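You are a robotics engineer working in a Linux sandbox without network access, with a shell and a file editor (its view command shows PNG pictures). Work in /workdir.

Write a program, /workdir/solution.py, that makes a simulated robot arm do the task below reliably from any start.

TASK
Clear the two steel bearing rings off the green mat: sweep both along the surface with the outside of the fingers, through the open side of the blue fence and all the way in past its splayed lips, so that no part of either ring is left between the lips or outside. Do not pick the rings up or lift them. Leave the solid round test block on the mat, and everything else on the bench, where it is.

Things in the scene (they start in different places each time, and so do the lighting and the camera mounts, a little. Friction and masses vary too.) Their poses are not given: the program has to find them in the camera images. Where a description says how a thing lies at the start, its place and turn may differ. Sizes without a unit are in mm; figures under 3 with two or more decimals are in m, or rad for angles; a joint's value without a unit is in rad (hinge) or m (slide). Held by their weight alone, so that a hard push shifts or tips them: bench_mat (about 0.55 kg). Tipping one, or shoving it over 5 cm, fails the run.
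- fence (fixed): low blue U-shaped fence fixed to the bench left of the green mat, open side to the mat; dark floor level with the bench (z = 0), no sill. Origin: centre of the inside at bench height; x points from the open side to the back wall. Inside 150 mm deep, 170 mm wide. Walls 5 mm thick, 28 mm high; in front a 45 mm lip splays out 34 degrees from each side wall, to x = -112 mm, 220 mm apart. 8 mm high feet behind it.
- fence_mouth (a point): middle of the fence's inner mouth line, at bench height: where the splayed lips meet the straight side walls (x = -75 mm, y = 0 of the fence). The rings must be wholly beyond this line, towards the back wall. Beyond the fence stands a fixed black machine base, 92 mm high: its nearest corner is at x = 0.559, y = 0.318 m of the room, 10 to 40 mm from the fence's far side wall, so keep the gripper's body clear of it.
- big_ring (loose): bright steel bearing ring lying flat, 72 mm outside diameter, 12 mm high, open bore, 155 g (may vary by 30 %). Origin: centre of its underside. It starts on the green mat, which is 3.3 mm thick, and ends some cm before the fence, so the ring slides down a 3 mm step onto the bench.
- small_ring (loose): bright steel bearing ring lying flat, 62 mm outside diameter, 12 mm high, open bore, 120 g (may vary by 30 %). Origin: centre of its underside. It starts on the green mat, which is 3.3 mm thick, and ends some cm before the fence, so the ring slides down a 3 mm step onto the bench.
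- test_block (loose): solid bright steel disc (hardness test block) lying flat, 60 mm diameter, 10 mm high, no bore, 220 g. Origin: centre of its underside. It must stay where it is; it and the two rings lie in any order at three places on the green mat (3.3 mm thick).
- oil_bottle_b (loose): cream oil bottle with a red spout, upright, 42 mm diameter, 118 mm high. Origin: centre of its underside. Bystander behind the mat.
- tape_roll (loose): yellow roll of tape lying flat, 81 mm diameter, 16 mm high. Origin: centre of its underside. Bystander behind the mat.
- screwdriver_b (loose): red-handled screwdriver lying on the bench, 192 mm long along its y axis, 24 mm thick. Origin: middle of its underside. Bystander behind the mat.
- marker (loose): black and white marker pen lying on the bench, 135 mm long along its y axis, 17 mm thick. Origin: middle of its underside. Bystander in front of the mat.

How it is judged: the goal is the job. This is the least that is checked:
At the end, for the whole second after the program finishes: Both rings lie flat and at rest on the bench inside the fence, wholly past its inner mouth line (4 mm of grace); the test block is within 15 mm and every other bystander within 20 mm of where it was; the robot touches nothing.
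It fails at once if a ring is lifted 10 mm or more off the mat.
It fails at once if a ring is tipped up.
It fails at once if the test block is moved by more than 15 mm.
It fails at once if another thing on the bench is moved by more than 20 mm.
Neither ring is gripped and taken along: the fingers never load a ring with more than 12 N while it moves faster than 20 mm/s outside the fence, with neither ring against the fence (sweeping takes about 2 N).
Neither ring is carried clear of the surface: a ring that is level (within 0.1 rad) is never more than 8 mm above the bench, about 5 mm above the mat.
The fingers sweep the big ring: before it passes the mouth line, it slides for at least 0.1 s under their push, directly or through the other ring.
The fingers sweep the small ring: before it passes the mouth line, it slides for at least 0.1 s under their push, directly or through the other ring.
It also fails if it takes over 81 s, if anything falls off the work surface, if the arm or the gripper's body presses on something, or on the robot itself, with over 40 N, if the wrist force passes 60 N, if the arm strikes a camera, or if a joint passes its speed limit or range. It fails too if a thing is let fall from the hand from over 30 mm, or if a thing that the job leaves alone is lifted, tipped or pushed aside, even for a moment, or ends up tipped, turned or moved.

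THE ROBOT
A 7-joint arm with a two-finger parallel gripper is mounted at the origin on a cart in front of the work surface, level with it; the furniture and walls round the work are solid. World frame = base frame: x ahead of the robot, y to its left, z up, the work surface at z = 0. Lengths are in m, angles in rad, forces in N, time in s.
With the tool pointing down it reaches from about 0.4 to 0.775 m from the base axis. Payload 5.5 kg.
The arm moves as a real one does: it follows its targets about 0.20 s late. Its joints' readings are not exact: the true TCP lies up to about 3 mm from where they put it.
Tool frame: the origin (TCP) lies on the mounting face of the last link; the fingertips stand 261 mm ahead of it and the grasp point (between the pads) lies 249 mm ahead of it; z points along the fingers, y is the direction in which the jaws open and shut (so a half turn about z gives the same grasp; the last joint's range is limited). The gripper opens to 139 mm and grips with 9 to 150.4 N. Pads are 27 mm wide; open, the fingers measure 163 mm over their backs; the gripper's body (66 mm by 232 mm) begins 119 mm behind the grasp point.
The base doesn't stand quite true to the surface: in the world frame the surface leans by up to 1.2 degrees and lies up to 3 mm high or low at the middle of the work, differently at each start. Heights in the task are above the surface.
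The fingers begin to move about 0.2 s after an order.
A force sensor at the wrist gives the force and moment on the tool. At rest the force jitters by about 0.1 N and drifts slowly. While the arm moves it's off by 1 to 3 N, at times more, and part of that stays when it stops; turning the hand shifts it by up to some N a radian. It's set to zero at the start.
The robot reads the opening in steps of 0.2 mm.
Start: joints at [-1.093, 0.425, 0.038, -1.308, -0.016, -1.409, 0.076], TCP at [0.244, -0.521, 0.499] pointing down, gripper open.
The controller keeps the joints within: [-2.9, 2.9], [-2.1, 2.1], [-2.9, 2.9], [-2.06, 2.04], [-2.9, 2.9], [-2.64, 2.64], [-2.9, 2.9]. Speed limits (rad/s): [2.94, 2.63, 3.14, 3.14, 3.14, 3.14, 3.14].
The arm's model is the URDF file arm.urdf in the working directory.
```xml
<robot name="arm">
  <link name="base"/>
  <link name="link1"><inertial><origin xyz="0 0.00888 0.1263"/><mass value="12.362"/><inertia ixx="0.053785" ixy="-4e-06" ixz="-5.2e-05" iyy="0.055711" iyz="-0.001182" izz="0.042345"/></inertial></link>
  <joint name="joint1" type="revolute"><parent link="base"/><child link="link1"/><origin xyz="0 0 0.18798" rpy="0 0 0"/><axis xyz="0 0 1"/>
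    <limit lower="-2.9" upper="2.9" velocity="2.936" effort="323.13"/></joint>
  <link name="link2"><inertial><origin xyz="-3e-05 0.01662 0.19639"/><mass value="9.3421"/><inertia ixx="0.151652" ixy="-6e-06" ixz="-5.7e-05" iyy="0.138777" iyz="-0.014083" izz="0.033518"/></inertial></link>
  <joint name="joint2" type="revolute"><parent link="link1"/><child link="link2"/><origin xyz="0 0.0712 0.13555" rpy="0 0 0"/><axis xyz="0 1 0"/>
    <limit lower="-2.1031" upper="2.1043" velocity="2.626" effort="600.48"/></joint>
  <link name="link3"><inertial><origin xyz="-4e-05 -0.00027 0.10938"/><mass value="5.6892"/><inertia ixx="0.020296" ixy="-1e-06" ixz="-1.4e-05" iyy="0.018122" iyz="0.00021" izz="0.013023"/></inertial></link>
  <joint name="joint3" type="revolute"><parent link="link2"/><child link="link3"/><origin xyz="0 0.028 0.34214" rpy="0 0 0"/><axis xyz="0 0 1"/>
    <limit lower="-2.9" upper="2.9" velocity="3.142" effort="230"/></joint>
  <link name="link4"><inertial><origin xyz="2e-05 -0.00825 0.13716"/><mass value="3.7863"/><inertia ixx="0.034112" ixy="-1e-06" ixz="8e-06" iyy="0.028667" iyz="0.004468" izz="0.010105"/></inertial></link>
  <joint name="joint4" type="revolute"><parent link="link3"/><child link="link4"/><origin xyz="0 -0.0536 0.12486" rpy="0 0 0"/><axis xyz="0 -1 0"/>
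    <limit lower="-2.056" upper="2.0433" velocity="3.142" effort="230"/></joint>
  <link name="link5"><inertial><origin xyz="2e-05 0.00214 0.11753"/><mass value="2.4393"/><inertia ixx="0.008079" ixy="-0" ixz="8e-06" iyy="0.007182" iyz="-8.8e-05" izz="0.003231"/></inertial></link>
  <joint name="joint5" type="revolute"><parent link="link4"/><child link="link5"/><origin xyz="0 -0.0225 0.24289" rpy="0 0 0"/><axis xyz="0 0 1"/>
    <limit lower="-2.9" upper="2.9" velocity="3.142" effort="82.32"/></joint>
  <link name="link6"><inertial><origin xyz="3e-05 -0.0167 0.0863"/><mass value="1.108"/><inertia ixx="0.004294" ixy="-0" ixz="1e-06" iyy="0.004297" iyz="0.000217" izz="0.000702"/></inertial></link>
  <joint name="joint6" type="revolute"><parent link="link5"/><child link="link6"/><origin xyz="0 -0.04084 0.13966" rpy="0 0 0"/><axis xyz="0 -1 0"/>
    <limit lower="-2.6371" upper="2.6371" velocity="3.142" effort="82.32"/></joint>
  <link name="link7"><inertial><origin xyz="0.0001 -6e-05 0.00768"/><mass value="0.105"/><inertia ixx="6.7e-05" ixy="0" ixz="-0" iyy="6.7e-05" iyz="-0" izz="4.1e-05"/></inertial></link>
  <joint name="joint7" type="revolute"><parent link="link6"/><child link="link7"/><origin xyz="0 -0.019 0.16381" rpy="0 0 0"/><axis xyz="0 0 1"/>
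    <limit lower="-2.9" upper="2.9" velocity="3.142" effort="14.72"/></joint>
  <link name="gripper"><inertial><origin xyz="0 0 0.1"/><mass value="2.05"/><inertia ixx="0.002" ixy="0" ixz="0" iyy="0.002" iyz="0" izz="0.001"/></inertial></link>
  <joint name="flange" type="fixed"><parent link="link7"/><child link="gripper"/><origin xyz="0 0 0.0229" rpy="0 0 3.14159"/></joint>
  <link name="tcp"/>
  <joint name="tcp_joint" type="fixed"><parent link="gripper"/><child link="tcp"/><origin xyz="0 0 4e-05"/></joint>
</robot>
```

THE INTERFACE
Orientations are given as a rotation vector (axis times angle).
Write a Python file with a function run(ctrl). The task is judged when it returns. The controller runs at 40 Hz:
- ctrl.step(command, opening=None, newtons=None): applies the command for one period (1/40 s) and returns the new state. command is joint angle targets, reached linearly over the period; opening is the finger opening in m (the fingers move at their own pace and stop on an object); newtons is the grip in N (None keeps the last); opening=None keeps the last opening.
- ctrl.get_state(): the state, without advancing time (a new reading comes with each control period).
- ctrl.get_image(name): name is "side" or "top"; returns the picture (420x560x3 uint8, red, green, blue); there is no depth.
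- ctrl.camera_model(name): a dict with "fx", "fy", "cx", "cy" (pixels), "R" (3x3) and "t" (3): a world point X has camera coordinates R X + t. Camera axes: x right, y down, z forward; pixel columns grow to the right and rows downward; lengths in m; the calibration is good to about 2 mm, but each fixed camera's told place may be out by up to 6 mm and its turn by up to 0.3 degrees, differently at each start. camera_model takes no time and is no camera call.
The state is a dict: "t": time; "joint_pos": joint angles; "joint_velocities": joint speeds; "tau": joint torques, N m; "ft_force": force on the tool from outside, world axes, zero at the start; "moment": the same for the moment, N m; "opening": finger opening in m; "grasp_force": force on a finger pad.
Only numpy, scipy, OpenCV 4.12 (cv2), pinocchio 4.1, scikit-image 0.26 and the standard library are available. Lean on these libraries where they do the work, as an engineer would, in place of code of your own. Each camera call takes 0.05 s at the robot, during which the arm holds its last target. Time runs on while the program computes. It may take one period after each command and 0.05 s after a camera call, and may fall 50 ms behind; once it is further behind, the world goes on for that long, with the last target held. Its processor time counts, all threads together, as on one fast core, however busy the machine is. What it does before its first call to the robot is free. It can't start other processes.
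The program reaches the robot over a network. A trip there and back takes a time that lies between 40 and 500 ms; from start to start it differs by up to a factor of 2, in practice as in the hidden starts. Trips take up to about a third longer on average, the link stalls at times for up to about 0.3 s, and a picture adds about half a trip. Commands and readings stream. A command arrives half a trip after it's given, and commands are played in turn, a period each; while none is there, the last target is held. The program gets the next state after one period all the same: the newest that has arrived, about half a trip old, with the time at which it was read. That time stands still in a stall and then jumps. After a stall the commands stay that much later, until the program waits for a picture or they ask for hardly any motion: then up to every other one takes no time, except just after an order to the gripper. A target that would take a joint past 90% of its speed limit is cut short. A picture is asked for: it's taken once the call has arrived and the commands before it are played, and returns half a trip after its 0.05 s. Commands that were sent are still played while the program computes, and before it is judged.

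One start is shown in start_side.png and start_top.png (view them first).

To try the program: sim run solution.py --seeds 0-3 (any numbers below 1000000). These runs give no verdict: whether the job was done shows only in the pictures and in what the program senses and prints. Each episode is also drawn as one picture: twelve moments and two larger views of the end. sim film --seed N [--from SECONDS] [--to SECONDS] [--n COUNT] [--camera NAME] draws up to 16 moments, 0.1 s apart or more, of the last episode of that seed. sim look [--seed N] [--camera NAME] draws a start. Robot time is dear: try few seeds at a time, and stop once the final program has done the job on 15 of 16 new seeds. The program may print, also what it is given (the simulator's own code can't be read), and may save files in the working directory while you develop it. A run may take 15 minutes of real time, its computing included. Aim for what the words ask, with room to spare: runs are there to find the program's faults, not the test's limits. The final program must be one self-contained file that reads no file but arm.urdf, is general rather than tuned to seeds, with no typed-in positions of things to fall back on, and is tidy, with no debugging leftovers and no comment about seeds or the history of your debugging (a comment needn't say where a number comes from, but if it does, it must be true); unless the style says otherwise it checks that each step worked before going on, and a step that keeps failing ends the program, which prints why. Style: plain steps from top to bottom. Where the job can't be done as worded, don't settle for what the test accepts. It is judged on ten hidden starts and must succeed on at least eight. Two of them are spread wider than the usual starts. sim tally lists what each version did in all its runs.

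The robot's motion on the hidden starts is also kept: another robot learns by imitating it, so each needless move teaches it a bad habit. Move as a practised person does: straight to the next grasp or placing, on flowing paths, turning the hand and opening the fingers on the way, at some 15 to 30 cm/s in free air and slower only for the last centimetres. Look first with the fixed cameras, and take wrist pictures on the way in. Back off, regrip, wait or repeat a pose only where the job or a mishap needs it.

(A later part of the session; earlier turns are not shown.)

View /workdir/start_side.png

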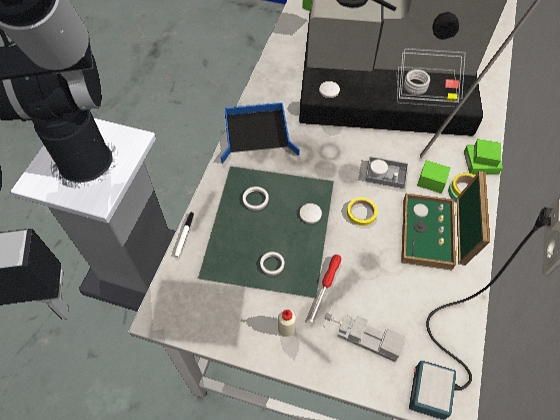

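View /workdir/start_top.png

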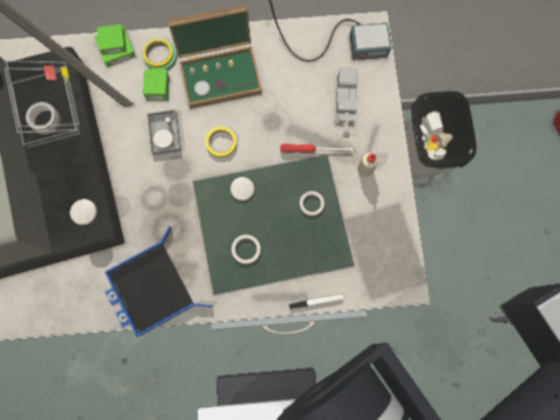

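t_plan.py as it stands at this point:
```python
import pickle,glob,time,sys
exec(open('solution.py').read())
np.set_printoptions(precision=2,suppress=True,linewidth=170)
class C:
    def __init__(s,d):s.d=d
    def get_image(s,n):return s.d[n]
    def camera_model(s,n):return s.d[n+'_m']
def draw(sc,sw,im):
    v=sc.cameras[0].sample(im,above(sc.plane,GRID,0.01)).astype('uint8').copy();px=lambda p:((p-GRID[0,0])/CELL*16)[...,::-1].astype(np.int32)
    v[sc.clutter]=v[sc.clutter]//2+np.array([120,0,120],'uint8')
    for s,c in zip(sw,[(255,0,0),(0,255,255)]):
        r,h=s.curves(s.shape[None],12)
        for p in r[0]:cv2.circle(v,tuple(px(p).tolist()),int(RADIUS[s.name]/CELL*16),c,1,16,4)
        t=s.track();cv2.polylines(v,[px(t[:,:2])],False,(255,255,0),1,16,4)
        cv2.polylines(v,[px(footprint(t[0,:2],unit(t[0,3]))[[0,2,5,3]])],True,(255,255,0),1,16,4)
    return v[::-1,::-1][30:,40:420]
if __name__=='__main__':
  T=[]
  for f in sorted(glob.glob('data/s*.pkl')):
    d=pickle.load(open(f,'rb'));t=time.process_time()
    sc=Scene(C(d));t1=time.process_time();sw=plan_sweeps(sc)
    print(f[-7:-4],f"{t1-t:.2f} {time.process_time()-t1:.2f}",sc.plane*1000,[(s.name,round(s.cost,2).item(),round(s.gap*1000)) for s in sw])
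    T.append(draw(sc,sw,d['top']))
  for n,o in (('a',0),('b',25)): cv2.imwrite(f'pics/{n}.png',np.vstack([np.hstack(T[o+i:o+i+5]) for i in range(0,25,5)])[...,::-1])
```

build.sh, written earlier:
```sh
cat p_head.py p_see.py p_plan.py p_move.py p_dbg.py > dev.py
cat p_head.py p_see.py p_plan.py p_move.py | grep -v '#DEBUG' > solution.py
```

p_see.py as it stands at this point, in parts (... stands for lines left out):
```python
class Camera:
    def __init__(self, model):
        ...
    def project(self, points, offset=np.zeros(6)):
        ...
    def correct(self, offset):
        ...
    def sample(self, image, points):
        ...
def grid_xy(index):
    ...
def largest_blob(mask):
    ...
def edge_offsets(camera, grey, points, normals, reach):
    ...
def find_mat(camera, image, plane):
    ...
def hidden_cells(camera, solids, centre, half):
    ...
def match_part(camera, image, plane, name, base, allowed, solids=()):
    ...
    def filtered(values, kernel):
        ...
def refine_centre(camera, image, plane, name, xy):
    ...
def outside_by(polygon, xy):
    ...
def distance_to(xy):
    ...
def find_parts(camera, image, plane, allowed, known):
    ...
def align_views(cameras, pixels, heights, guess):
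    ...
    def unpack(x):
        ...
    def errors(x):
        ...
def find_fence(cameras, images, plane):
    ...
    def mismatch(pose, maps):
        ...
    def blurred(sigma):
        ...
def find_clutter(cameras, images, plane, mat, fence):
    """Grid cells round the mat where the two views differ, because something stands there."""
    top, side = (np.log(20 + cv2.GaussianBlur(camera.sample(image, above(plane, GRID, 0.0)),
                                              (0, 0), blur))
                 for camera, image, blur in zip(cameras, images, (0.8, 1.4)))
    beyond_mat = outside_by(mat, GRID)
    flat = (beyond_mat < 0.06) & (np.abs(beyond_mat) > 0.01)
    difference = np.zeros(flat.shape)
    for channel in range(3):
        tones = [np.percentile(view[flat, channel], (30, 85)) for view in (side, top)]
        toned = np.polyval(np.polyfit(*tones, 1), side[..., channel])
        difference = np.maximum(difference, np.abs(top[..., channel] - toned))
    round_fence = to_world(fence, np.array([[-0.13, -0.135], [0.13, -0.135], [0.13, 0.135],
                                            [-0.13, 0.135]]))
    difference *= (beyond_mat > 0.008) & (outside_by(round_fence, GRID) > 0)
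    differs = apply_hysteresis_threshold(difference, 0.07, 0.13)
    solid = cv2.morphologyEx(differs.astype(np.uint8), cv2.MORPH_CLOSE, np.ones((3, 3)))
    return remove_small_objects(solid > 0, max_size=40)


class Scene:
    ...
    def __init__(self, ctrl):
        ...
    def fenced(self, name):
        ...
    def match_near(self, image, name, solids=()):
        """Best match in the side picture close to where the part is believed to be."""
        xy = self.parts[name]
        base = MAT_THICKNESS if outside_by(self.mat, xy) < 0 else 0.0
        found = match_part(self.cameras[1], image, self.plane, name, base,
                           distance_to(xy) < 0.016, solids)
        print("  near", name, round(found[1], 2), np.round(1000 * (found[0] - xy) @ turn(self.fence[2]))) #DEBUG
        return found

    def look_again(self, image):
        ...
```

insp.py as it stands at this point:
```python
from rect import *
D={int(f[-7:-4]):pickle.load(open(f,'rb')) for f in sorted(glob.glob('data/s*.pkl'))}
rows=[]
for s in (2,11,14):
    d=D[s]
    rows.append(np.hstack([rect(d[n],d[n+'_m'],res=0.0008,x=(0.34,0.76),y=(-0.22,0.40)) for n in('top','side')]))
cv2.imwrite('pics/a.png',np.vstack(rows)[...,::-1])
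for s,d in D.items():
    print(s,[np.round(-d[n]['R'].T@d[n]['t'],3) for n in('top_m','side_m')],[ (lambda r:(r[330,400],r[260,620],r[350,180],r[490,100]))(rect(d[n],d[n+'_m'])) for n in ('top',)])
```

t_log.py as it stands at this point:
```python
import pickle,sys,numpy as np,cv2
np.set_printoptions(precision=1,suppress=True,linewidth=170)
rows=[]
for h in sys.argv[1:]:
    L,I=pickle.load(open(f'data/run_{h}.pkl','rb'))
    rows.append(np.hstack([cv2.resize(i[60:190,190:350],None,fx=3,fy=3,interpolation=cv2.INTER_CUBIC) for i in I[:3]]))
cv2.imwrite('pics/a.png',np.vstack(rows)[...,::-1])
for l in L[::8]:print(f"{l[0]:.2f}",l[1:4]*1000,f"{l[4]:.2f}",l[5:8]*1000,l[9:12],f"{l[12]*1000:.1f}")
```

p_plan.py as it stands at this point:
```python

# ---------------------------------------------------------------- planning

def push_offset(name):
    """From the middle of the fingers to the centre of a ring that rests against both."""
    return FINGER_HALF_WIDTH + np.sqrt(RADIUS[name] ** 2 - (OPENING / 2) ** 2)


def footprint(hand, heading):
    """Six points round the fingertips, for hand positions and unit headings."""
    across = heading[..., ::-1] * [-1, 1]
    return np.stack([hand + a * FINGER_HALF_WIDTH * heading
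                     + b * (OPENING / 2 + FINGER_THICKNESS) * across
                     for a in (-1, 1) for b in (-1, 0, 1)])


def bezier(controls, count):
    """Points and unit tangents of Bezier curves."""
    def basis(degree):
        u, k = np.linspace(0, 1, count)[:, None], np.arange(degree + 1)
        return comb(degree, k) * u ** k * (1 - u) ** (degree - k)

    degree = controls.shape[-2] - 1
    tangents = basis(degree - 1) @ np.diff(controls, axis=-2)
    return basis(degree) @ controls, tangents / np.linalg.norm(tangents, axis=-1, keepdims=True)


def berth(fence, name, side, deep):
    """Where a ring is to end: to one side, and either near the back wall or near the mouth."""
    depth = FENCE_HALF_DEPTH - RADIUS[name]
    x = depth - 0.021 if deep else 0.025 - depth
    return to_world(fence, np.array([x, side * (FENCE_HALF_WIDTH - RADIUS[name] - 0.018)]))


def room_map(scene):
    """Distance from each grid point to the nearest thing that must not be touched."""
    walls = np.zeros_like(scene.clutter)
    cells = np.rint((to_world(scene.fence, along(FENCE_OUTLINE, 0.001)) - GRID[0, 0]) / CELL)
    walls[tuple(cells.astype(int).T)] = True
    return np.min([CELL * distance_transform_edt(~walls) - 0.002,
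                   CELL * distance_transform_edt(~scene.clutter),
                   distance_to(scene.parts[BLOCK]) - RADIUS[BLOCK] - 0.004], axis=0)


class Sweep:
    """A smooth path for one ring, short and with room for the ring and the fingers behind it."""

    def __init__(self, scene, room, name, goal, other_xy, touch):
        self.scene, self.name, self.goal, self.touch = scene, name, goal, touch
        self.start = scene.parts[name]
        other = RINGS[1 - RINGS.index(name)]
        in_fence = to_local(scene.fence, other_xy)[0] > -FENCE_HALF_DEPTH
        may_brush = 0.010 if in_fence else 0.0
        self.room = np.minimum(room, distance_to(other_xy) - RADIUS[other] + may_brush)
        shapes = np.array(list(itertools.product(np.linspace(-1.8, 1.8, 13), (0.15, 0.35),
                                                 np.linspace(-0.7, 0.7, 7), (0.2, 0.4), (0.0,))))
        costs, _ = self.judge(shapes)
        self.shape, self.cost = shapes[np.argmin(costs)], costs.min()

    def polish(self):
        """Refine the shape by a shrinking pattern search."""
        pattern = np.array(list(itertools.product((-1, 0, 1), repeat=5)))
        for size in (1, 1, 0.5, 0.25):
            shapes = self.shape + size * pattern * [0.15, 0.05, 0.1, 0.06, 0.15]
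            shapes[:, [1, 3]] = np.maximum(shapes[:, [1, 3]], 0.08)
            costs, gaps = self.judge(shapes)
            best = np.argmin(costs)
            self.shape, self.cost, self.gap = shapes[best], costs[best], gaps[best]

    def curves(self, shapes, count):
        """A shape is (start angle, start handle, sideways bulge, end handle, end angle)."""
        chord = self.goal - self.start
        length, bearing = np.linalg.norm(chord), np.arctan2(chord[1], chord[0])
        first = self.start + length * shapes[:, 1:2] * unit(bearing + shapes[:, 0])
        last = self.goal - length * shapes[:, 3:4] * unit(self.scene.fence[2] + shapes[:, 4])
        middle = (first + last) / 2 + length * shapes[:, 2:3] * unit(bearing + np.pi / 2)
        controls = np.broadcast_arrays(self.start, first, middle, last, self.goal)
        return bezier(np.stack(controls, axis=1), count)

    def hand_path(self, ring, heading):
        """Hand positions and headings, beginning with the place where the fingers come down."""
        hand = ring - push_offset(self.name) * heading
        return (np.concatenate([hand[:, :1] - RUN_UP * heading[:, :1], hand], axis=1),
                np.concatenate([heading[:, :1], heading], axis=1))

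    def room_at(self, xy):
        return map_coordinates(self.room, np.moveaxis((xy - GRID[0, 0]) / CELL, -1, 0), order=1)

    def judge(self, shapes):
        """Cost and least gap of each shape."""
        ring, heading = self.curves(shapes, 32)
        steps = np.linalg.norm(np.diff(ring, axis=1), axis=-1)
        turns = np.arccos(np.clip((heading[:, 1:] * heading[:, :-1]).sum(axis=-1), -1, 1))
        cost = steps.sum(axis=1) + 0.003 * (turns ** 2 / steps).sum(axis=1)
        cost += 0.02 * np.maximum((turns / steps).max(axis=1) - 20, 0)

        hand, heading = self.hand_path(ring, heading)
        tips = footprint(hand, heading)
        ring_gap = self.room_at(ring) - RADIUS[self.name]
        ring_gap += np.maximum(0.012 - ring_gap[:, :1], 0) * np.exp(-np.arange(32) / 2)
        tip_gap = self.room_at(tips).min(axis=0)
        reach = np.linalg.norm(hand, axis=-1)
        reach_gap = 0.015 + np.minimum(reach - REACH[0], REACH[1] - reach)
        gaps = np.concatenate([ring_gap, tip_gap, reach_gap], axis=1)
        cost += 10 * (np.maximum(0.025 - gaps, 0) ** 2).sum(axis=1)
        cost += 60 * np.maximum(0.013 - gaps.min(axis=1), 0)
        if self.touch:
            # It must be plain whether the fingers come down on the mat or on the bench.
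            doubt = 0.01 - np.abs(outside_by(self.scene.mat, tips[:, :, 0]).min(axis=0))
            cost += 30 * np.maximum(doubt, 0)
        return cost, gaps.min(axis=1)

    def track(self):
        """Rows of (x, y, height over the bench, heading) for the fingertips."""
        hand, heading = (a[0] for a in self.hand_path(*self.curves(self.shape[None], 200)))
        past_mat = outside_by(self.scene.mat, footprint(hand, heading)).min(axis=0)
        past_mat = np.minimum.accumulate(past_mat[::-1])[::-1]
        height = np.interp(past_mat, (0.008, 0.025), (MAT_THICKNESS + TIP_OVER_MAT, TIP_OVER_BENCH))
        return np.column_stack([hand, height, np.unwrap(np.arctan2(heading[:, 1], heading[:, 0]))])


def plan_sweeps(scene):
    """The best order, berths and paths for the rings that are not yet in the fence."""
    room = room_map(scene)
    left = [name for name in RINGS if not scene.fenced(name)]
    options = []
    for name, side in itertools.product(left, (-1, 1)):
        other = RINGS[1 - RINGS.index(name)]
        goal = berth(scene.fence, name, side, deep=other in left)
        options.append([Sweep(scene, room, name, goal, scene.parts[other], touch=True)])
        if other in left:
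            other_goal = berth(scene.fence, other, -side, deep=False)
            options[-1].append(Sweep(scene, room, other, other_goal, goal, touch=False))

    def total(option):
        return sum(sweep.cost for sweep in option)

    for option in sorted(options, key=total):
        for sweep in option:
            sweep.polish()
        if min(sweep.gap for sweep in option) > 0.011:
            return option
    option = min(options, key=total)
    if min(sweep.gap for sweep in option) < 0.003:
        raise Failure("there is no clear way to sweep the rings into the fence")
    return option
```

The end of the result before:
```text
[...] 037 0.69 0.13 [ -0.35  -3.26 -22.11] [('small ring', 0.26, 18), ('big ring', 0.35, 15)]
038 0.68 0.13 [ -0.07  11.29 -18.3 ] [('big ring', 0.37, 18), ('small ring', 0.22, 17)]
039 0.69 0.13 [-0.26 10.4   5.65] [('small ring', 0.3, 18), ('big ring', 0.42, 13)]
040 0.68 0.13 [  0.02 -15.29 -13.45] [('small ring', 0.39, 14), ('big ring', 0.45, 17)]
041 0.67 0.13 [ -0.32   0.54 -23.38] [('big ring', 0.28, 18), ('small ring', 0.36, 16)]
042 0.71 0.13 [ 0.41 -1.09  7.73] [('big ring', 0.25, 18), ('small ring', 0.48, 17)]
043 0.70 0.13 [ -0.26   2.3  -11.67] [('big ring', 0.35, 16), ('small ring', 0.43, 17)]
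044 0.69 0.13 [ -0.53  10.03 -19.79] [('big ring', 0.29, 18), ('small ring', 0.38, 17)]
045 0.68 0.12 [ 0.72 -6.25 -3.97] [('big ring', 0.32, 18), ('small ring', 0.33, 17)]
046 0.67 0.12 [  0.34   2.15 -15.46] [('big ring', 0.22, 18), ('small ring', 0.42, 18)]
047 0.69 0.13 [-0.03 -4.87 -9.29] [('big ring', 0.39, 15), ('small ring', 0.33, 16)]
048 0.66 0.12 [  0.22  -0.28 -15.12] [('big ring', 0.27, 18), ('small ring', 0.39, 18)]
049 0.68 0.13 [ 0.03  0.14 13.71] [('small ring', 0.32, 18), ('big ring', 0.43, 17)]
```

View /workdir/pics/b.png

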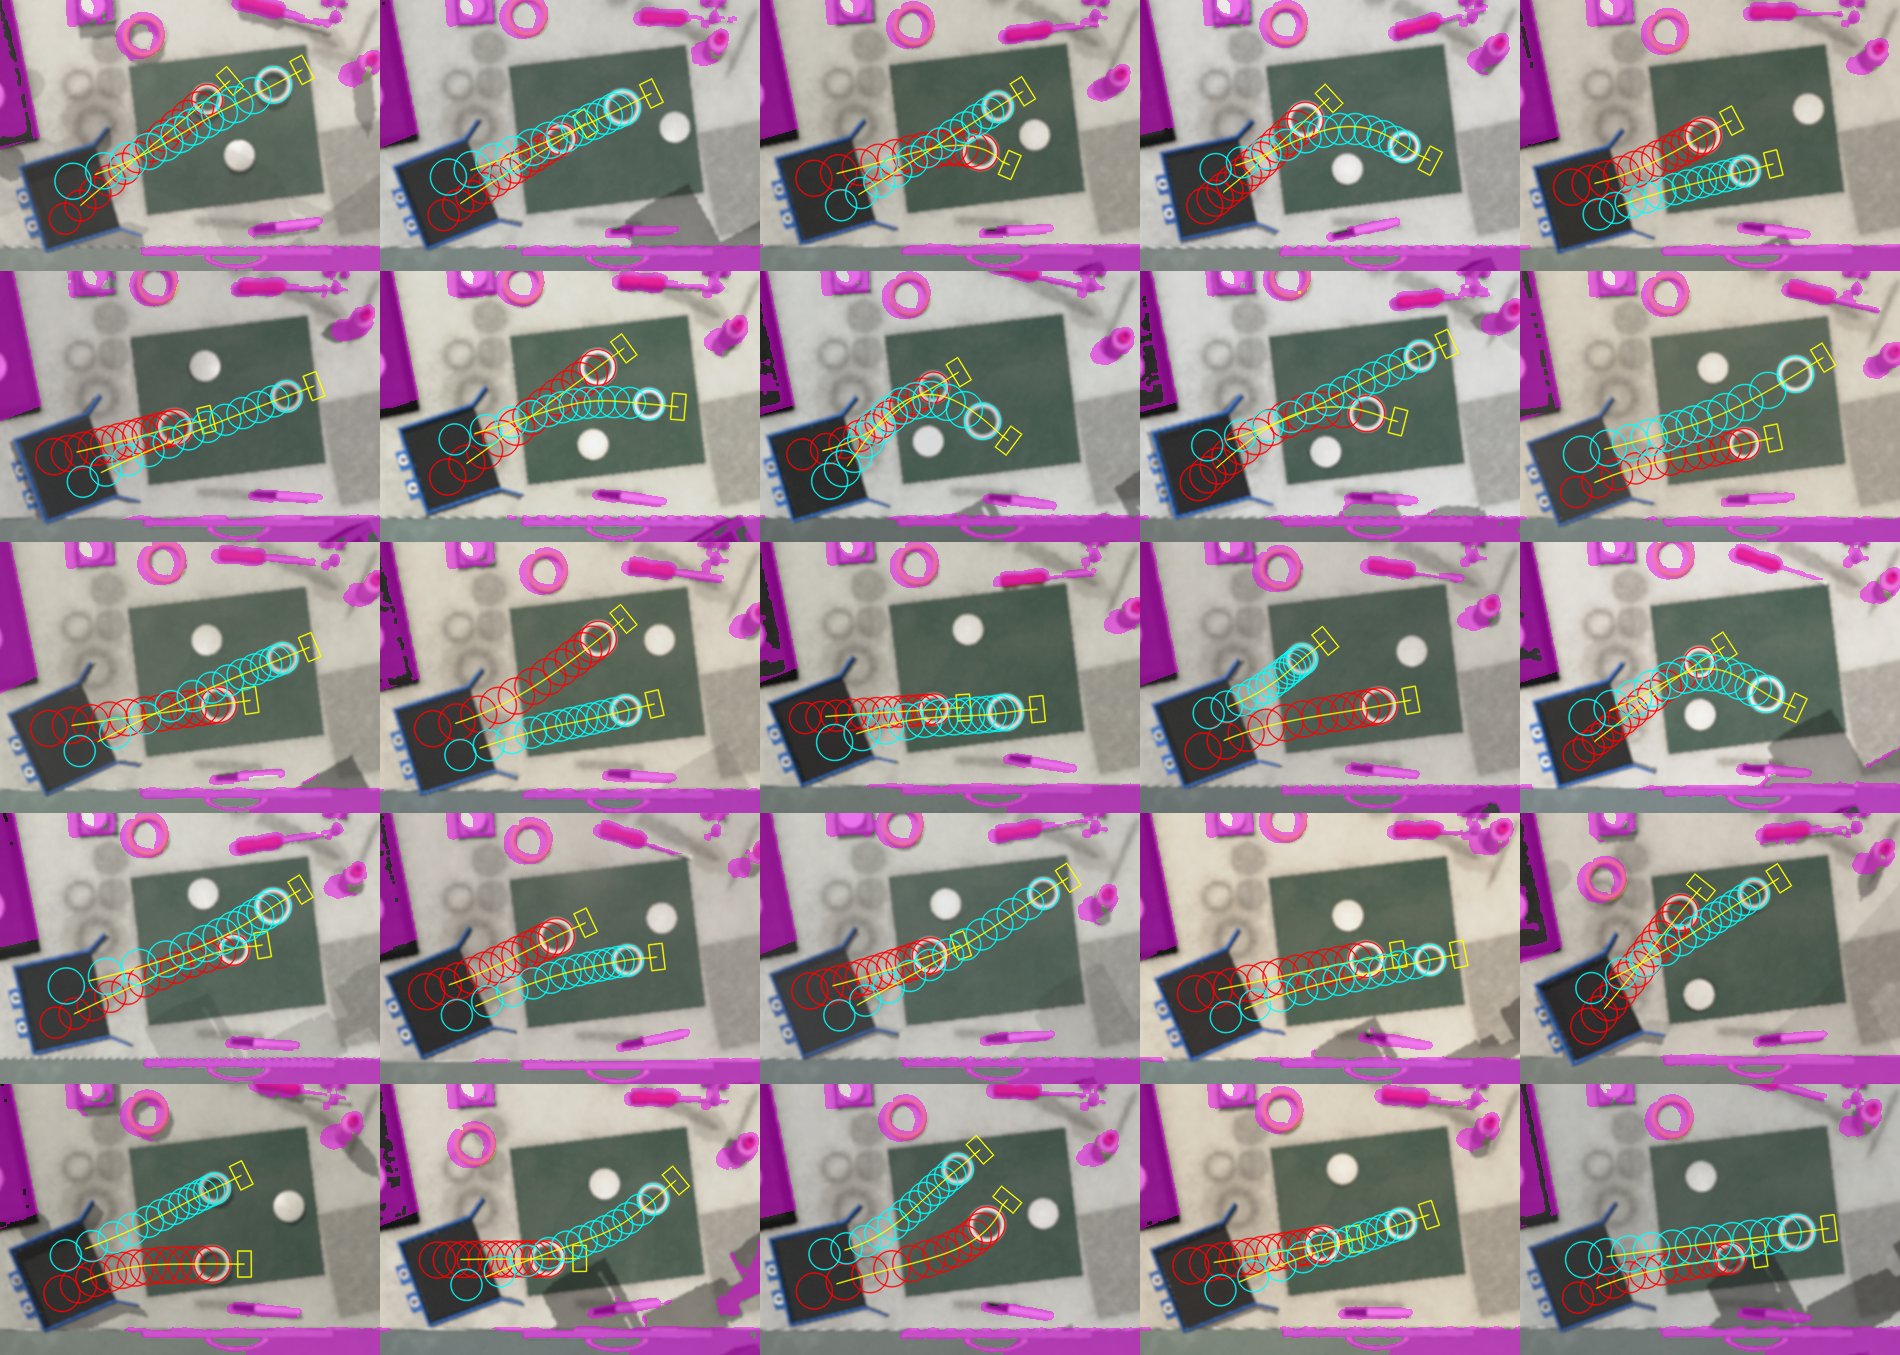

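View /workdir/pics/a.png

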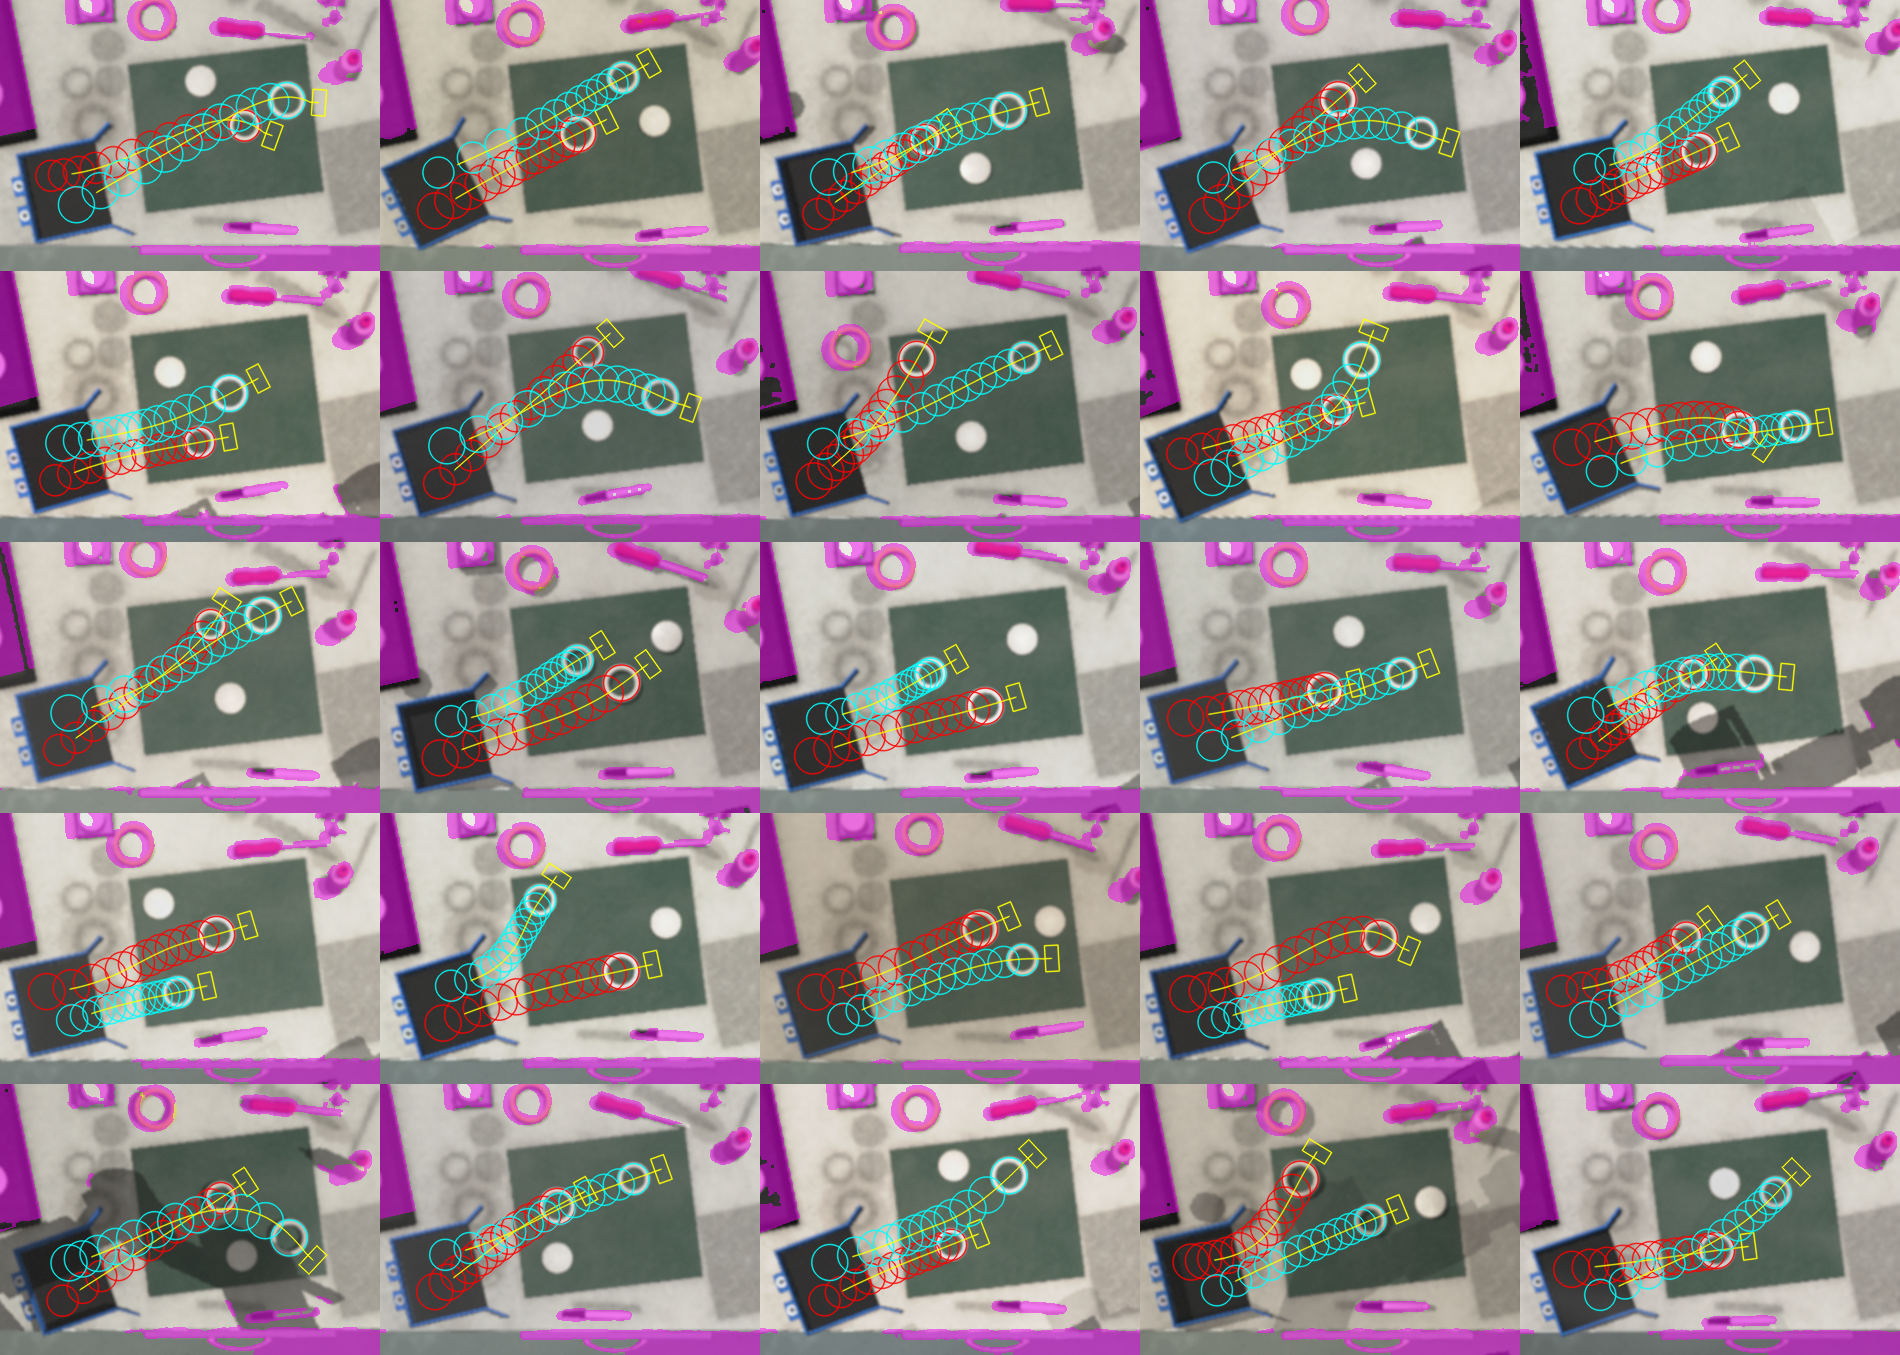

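```bash
cd /workdir; python - <<'E'
s=open('p_see.py').read()
a=s.index('    round_fence = to_world');b=s.index('    differs = apply')
s=s[:a]+'''    x, y = np.moveaxis(to_local(fence, GRID), -1, 0)
    fence_and_apron = (-0.2 < x) & (x < 0.13) & (np.abs(y) < 0.135)
    difference *= (beyond_mat > 0.008) & ~fence_and_apron
'''+s[b:]
open('p_see.py','w').write(s)
E
sh build.sh
cat > t_stress.py <<'E'
from t_plan import *
import copy
model=pin.buildModelFromUrdf('arm.urdf')
class K:
    def __init__(s,sc):s.q=np.array([-1.093,0.425,0.038,-1.308,-0.016,-1.409,0.076]);s.Q=[s.q];s.arm=None;s.sc=sc
    def get_state(s):
        f=np.zeros(3)
        if s.arm is not None and s.creep and s.arm.pose[2]<surface_z(s.sc.plane+TOUCH_BIAS,s.arm.pose[:2])+0.002:f[2]=8;s.creep=False
        return dict(joint_pos=s.q,ft_force=f)
    def step(s,q,o):s.q=q;s.Q.append(q);return s.get_state()
    def get_image(s,n):pass
rng=np.random.default_rng(1);D=[pickle.load(open(f,'rb')) for f in sorted(glob.glob('data/s*.pkl'))[:25]]
SC=[Scene(C(d)) for d in D];bad=[];gaps=[];vm=[];ts=[]
for i in range(250):
    sc=copy.copy(SC[i%25]);cand=GRID[outside_by(sc.mat,GRID)<-0.038]
    while 1:
        P=cand[rng.integers(len(cand),size=3)]
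        if min(np.linalg.norm(P[a]-P[b]) for a,b in((0,1),(0,2),(1,2)))>0.088:break
    sc.parts=dict(zip(RADIUS,P));sw=None
    try:
        sw=plan_sweeps(sc);g=min(s.gap for s in sw);gaps.append(g)
        if g<0.010:bad.append((i,g,draw(sc,sw,D[i%25]['top']*0+90),P))
        k=K(sc);k.creep=True;arm=Arm(k,model);k.arm=arm;s2=copy.copy(sc);s2.parts=dict(sc.parts);s2.match_near=lambda *a:(0,1)
        sweep_rings(k,arm,s2);Q=np.array(k.Q);vm.append(np.abs(np.diff(Q,axis=0)).max()*40);ts.append(len(Q)/40)
    except Failure as e:
        print(i,e);bad.append((i,-1,draw(sc,sw or [],D[i%25]['top']*0+90),P))
print(np.percentile(gaps,[0,2,5,10,50])*1000,np.percentile(vm,[50,95,100]),max(ts),[(b[0],round(b[1]*1000)) for b in bad])
T=[]
for i,g,v,P in bad[:16]:
    v=v.copy()
    for p,c in zip(P,[(255,255,255),(200,200,200),(0,0,0)]):
        u=(p-GRID[0,0])/CELL;cv2.circle(v,(int(GRID.shape[1]-1-u[1]-40),int(GRID.shape[0]-1-u[0]-30)),15,c,2)
    T.append(v)
T+=[T[0]*0]*(16-len(T));cv2.imwrite('pics/a.png',np.vstack([np.hstack(T[i:i+4]) for i in range(0,16,4)])[...,::-1])
E
OMP_NUM_THREADS=1 python t_stress.py; sim run dev.py --seeds 7,8,20,32
```

View /workdir/pics/a.png

```text
43 there is no clear way to sweep the rings into the fence
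[11.77 13.   13.01 13.09 15.16] [0.79 1.24 1.87] 18.975 [(43, -1000)]
seed 7: ran (21.37 s, 0.76 s of it while the program computed)
  peaks (forces smoothed over 0.04 s; joint_speed as a share of its limit): {'wrist_N': 11.21, 'joint_speed': 0.23}
  printed:
      find big ring 0.89 [666.  86.]
      find test block 0.89 [512. -24.]
      find small ring 0.88 [ 668. -130.]
      touch 0.6 7.4917 True
      swept big ring True 18 11.0
      near big ring 0.78 [-7. -1.]
      swept small ring True 17 18.425
      near big ring 0.75 [-1. -1.]
      near small ring 0.77 [-3.  0.]
      near test block 0.93 [-0.  2.]
      ends [array([17., 30.]), array([-22., -36.])]
    Both rings are in the fence.
    /workdir/data/run_4a27a9_4.pkl
seed 8: ran (20.85 s, 0.63 s of it while the program computed)
  peaks (forces smoothed over 0.04 s; joint_speed as a share of its limit): {'wrist_N': 21.65, 'joint_speed': 0.35}
  printed:
      find small ring 0.9 [560.   8.]
      find big ring 0.9 [660. -42.]
      find test block 0.89 [632.  68.]
      touch -1.9 7.6 True
      swept small ring True 18 11.0167
      near small ring 0.78 [-11.  -0.]
      swept big ring True 14 18.0667
      near big ring 0.78 [-7.  1.]
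      near small ring 0.87 [-6.  2.]
      near test block 0.93 [-0.  1.]
      ends [array([-21.,  32.]), array([ 17., -34.])]
    Both rings are in the fence.
    /workdir/data/run_41c960_4.pkl
seed 20: ran (23.0 s, 0.53 s of it while the program computed)
  peaks (forces smoothed over 0.04 s; joint_speed as a share of its limit): {'wrist_N': 16.22, 'joint_speed': 0.2}
  printed:
      find small ring 0.87 [610. -44.]
      find test block 0.85 [494. -86.]
      find big ring 0.81 [ 530. -182.]
      touch -2.8 8.3333 True
      swept small ring True 18 12.3
      near small ring 0.79 [-14.   0.]
      swept big ring True 13 20.1083
      near big ring 0.78 [-9.  2.]
      near small ring 0.76 [-7.  2.]
      near test block 0.86 [-1.  0.]
      ends [array([-23., -29.]), array([16., 38.])]
    Both rings are in the fence.
    /workdir/data/run_ed2532_4.pkl
seed 32: ran (20.33 s, 0.55 s of it while the program computed)
  peaks (forces smoothed over 0.04 s; joint_speed as a share of its limit): {'wrist_N': 19.09, 'joint_speed': 0.24}
  printed:
      find test block 0.9 [500.  64.]
      find big ring 0.9 [540. -44.]
      find small ring 0.89 [608.  54.]
      touch 0.3 7.1583 True
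      swept small ring True 18 10.5417
      near small ring 0.78 [ 1. -4.]
      swept big ring True 14 17.4917
      near big ring 0.8 [ 5. -5.]
      near small ring 0.8 [ 5. -3.]
      near test block 0.92 [-0.  1.]
      ends [array([-9., 26.]), array([ 28., -39.])]
    Both rings are in the fence.
    /workdir/data/run_a177be_4.pkl
seed 7 drawn, picture: /workdir/pics/film_63_7.png
seed 8 drawn, picture: /workdir/pics/film_63_8.png
seed 20 drawn, picture: /workdir/pics/film_63_20.png
seed 32 drawn, picture: /workdir/pics/film_63_32.png
4 run
```

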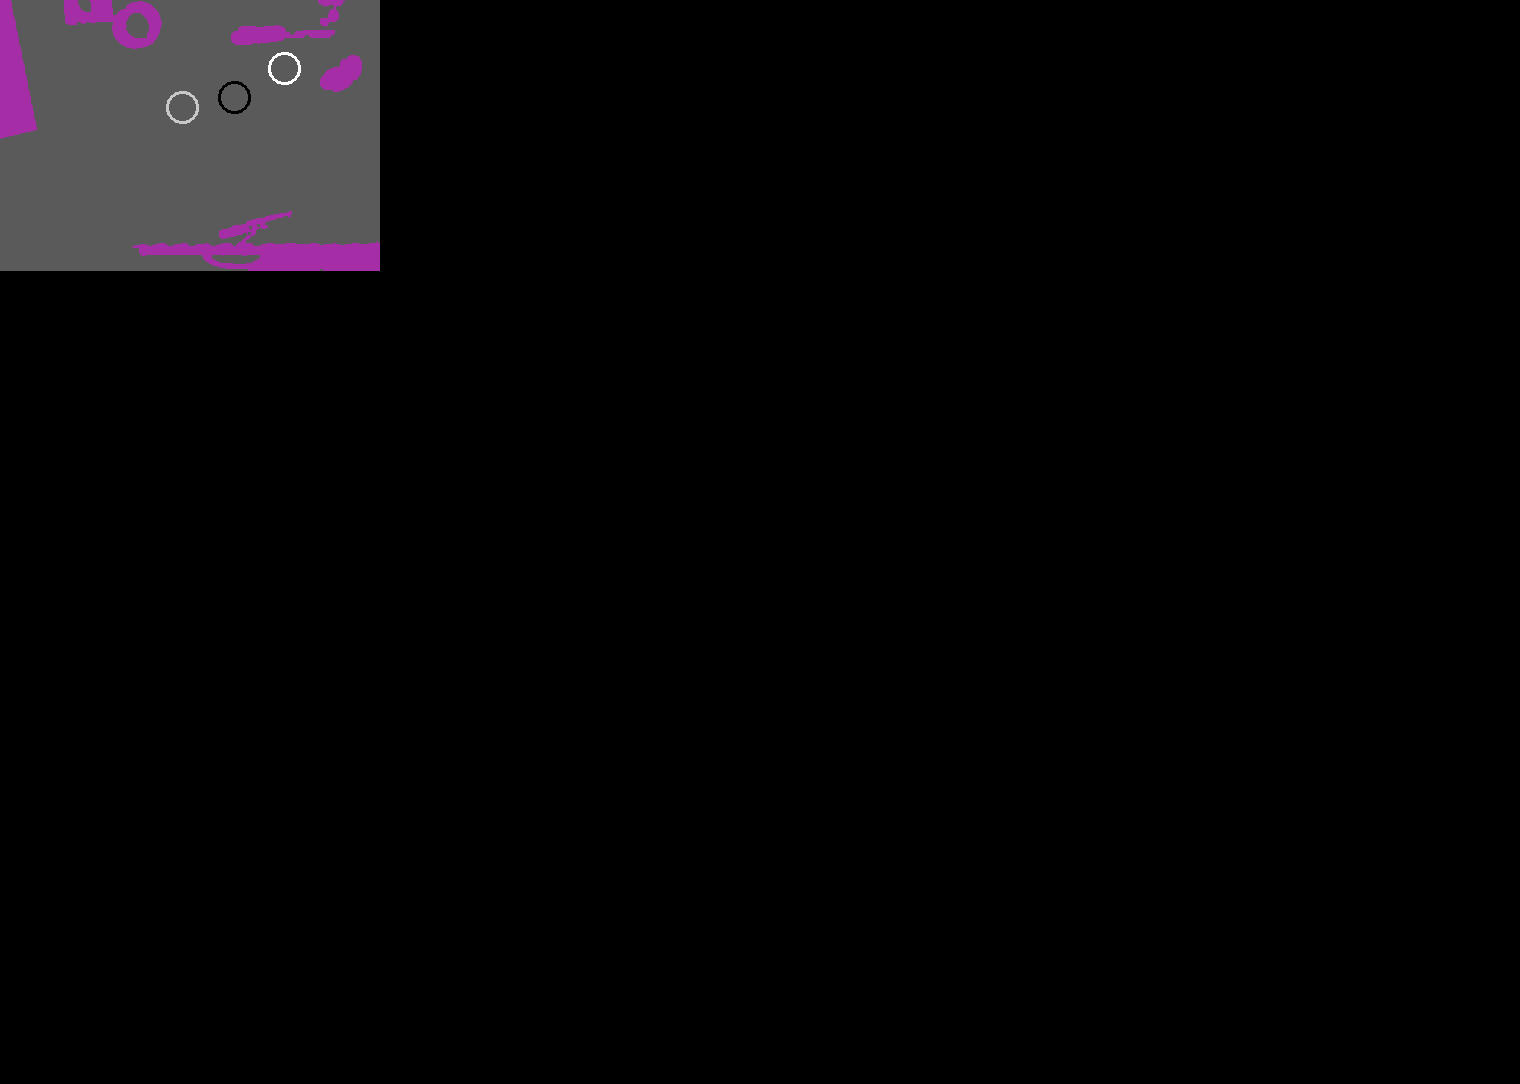

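```bash
cd /workdir; sed -i 's/distance_to(xy) < 0.016, solids/distance_to(xy) < 0.02, solids/' p_see.py; sed -i 's/x = depth - 0.021 if deep else 0.025 - depth/x = depth - 0.020 if deep else 0.028 - depth/' p_plan.py; sh build.sh
mk(){ cp dev.py $1; cat >> $1 <<E
_push=Arm.push;_n=[0]
def push(self,path):
    _n[0]+=1;path=path.copy();togo=np.linalg.norm(path[:,:2]-path[-1,:2],axis=1)
    $2
    return _push(self,path)
Arm.push=push
E
}
mk f1.py 'if _n[0]==1: path[:,2]+=np.interp(togo,(0.03,0.05,0.13,0.15),(0,0.02,0.02,0))'
mk f2.py 'if _n[0]==2: path[:,2]+=np.interp(togo,(0.05,0.08),(0.02,0))'
mk f3.py 'if _n[0]==2: path[:,2]+=np.interp(togo,(0.0,0.35),(-0.008,0))'
sim run f1.py --seeds 4; sim run f2.py --seeds 5;  sim run f3.py --seeds 6
```

```text
seed 4: ran (26.52 s, 0.54 s of it while the program computed)
  peaks (forces smoothed over 0.04 s; joint_speed as a share of its limit): {'wrist_N': 23.27, 'joint_speed': 0.21}
  printed:
      find small ring 0.9 [650.  -8.]
      find test block 0.89 [ 638. -126.]
      find big ring 0.89 [534.  44.]
      touch 1.8 6.275 True
      swept big ring True 17 9.8167
      near big ring 0.33 [11. -5.]
    The big ring does not show in front of the fingers.
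      near big ring 0.06 [  9. -13.]
      near small ring 0.88 [-1. -0.]
      near test block 0.92 [ 1. -0.]
      find big ring 0.6 [490. 150.]
      touch 1.6 15.5417 True
      swept big ring True 17 17.6917
      near big ring 0.77 [-10.  -1.]
      swept small ring True 16 23.7583
      near big ring 0.81 [-1.  2.]
      near small ring 0.86 [-3.  1.]
      near test block 0.92 [0. 0.]
      ends [array([18., 33.]), array([-19., -35.])]
    Both rings are in the fence.
    /workdir/data/run_333490_6.pkl
seed 4 drawn, picture: /workdir/pics/film_64_4.png
1 run
seed 5: ran (29.54 s, 0.64 s of it while the program computed)
  peaks (forces smoothed over 0.04 s; joint_speed as a share of its limit): {'wrist_N': 26.16, 'joint_speed': 0.23}
  printed:
      find big ring 0.9 [592. -58.]
      find small ring 0.9 [496.   2.]
      find test block 0.89 [636.  60.]
      touch -1.4 7.975 True
      swept small ring True 18 11.325
      near small ring 0.72 [-8. -2.]
      swept big ring True 18 18.1083
      near big ring 0.24 [17. 10.]
      near small ring 0.79 [-4. -1.]
      near test block 0.92 [-1.  1.]
      find big ring 0.6 [508. 198.]
      touch -0.6 24.7833 False
      swept big ring True 16 26.4417
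      near big ring 0.81 [-5. -1.]
      near small ring 0.79 [0. 0.]
      near test block 0.93 [0. 0.]
      ends [array([-16., -32.]), array([20., 35.])]
    Both rings are in the fence.
    /workdir/data/run_840a0e_5.pkl
seed 5 drawn, picture: /workdir/pics/film_65_5.png
1 run
seed 6: stopped at 18.77 s: the force at the wrist passed 60 N (18.77 s, 0.47 s of it while the program computed)
  peaks (forces smoothed over 0.04 s; joint_speed as a share of its limit): {'wrist_N': 60.85, 'joint_speed': 0.2}
  printed:
      find test block 0.89 [530. -40.]
      find big ring 0.88 [ 588. -166.]
      find small ring 0.87 [676. -20.]
      touch 0.9 7.2 True
      swept small ring True 18 11.2917
      near small ring 0.8 [-5. -4.]
      drag 17.5583 [ 3.17993982 -2.05570782  6.45754455]
      drag 18.4083 [ 10.54210974 -15.49726007  18.26460585]
      swept big ring False 14 18.4583
    Something blocked the sweep of the big ring.
seed 6 drawn, picture: /workdir/pics/film_66_6.png
1 run
```

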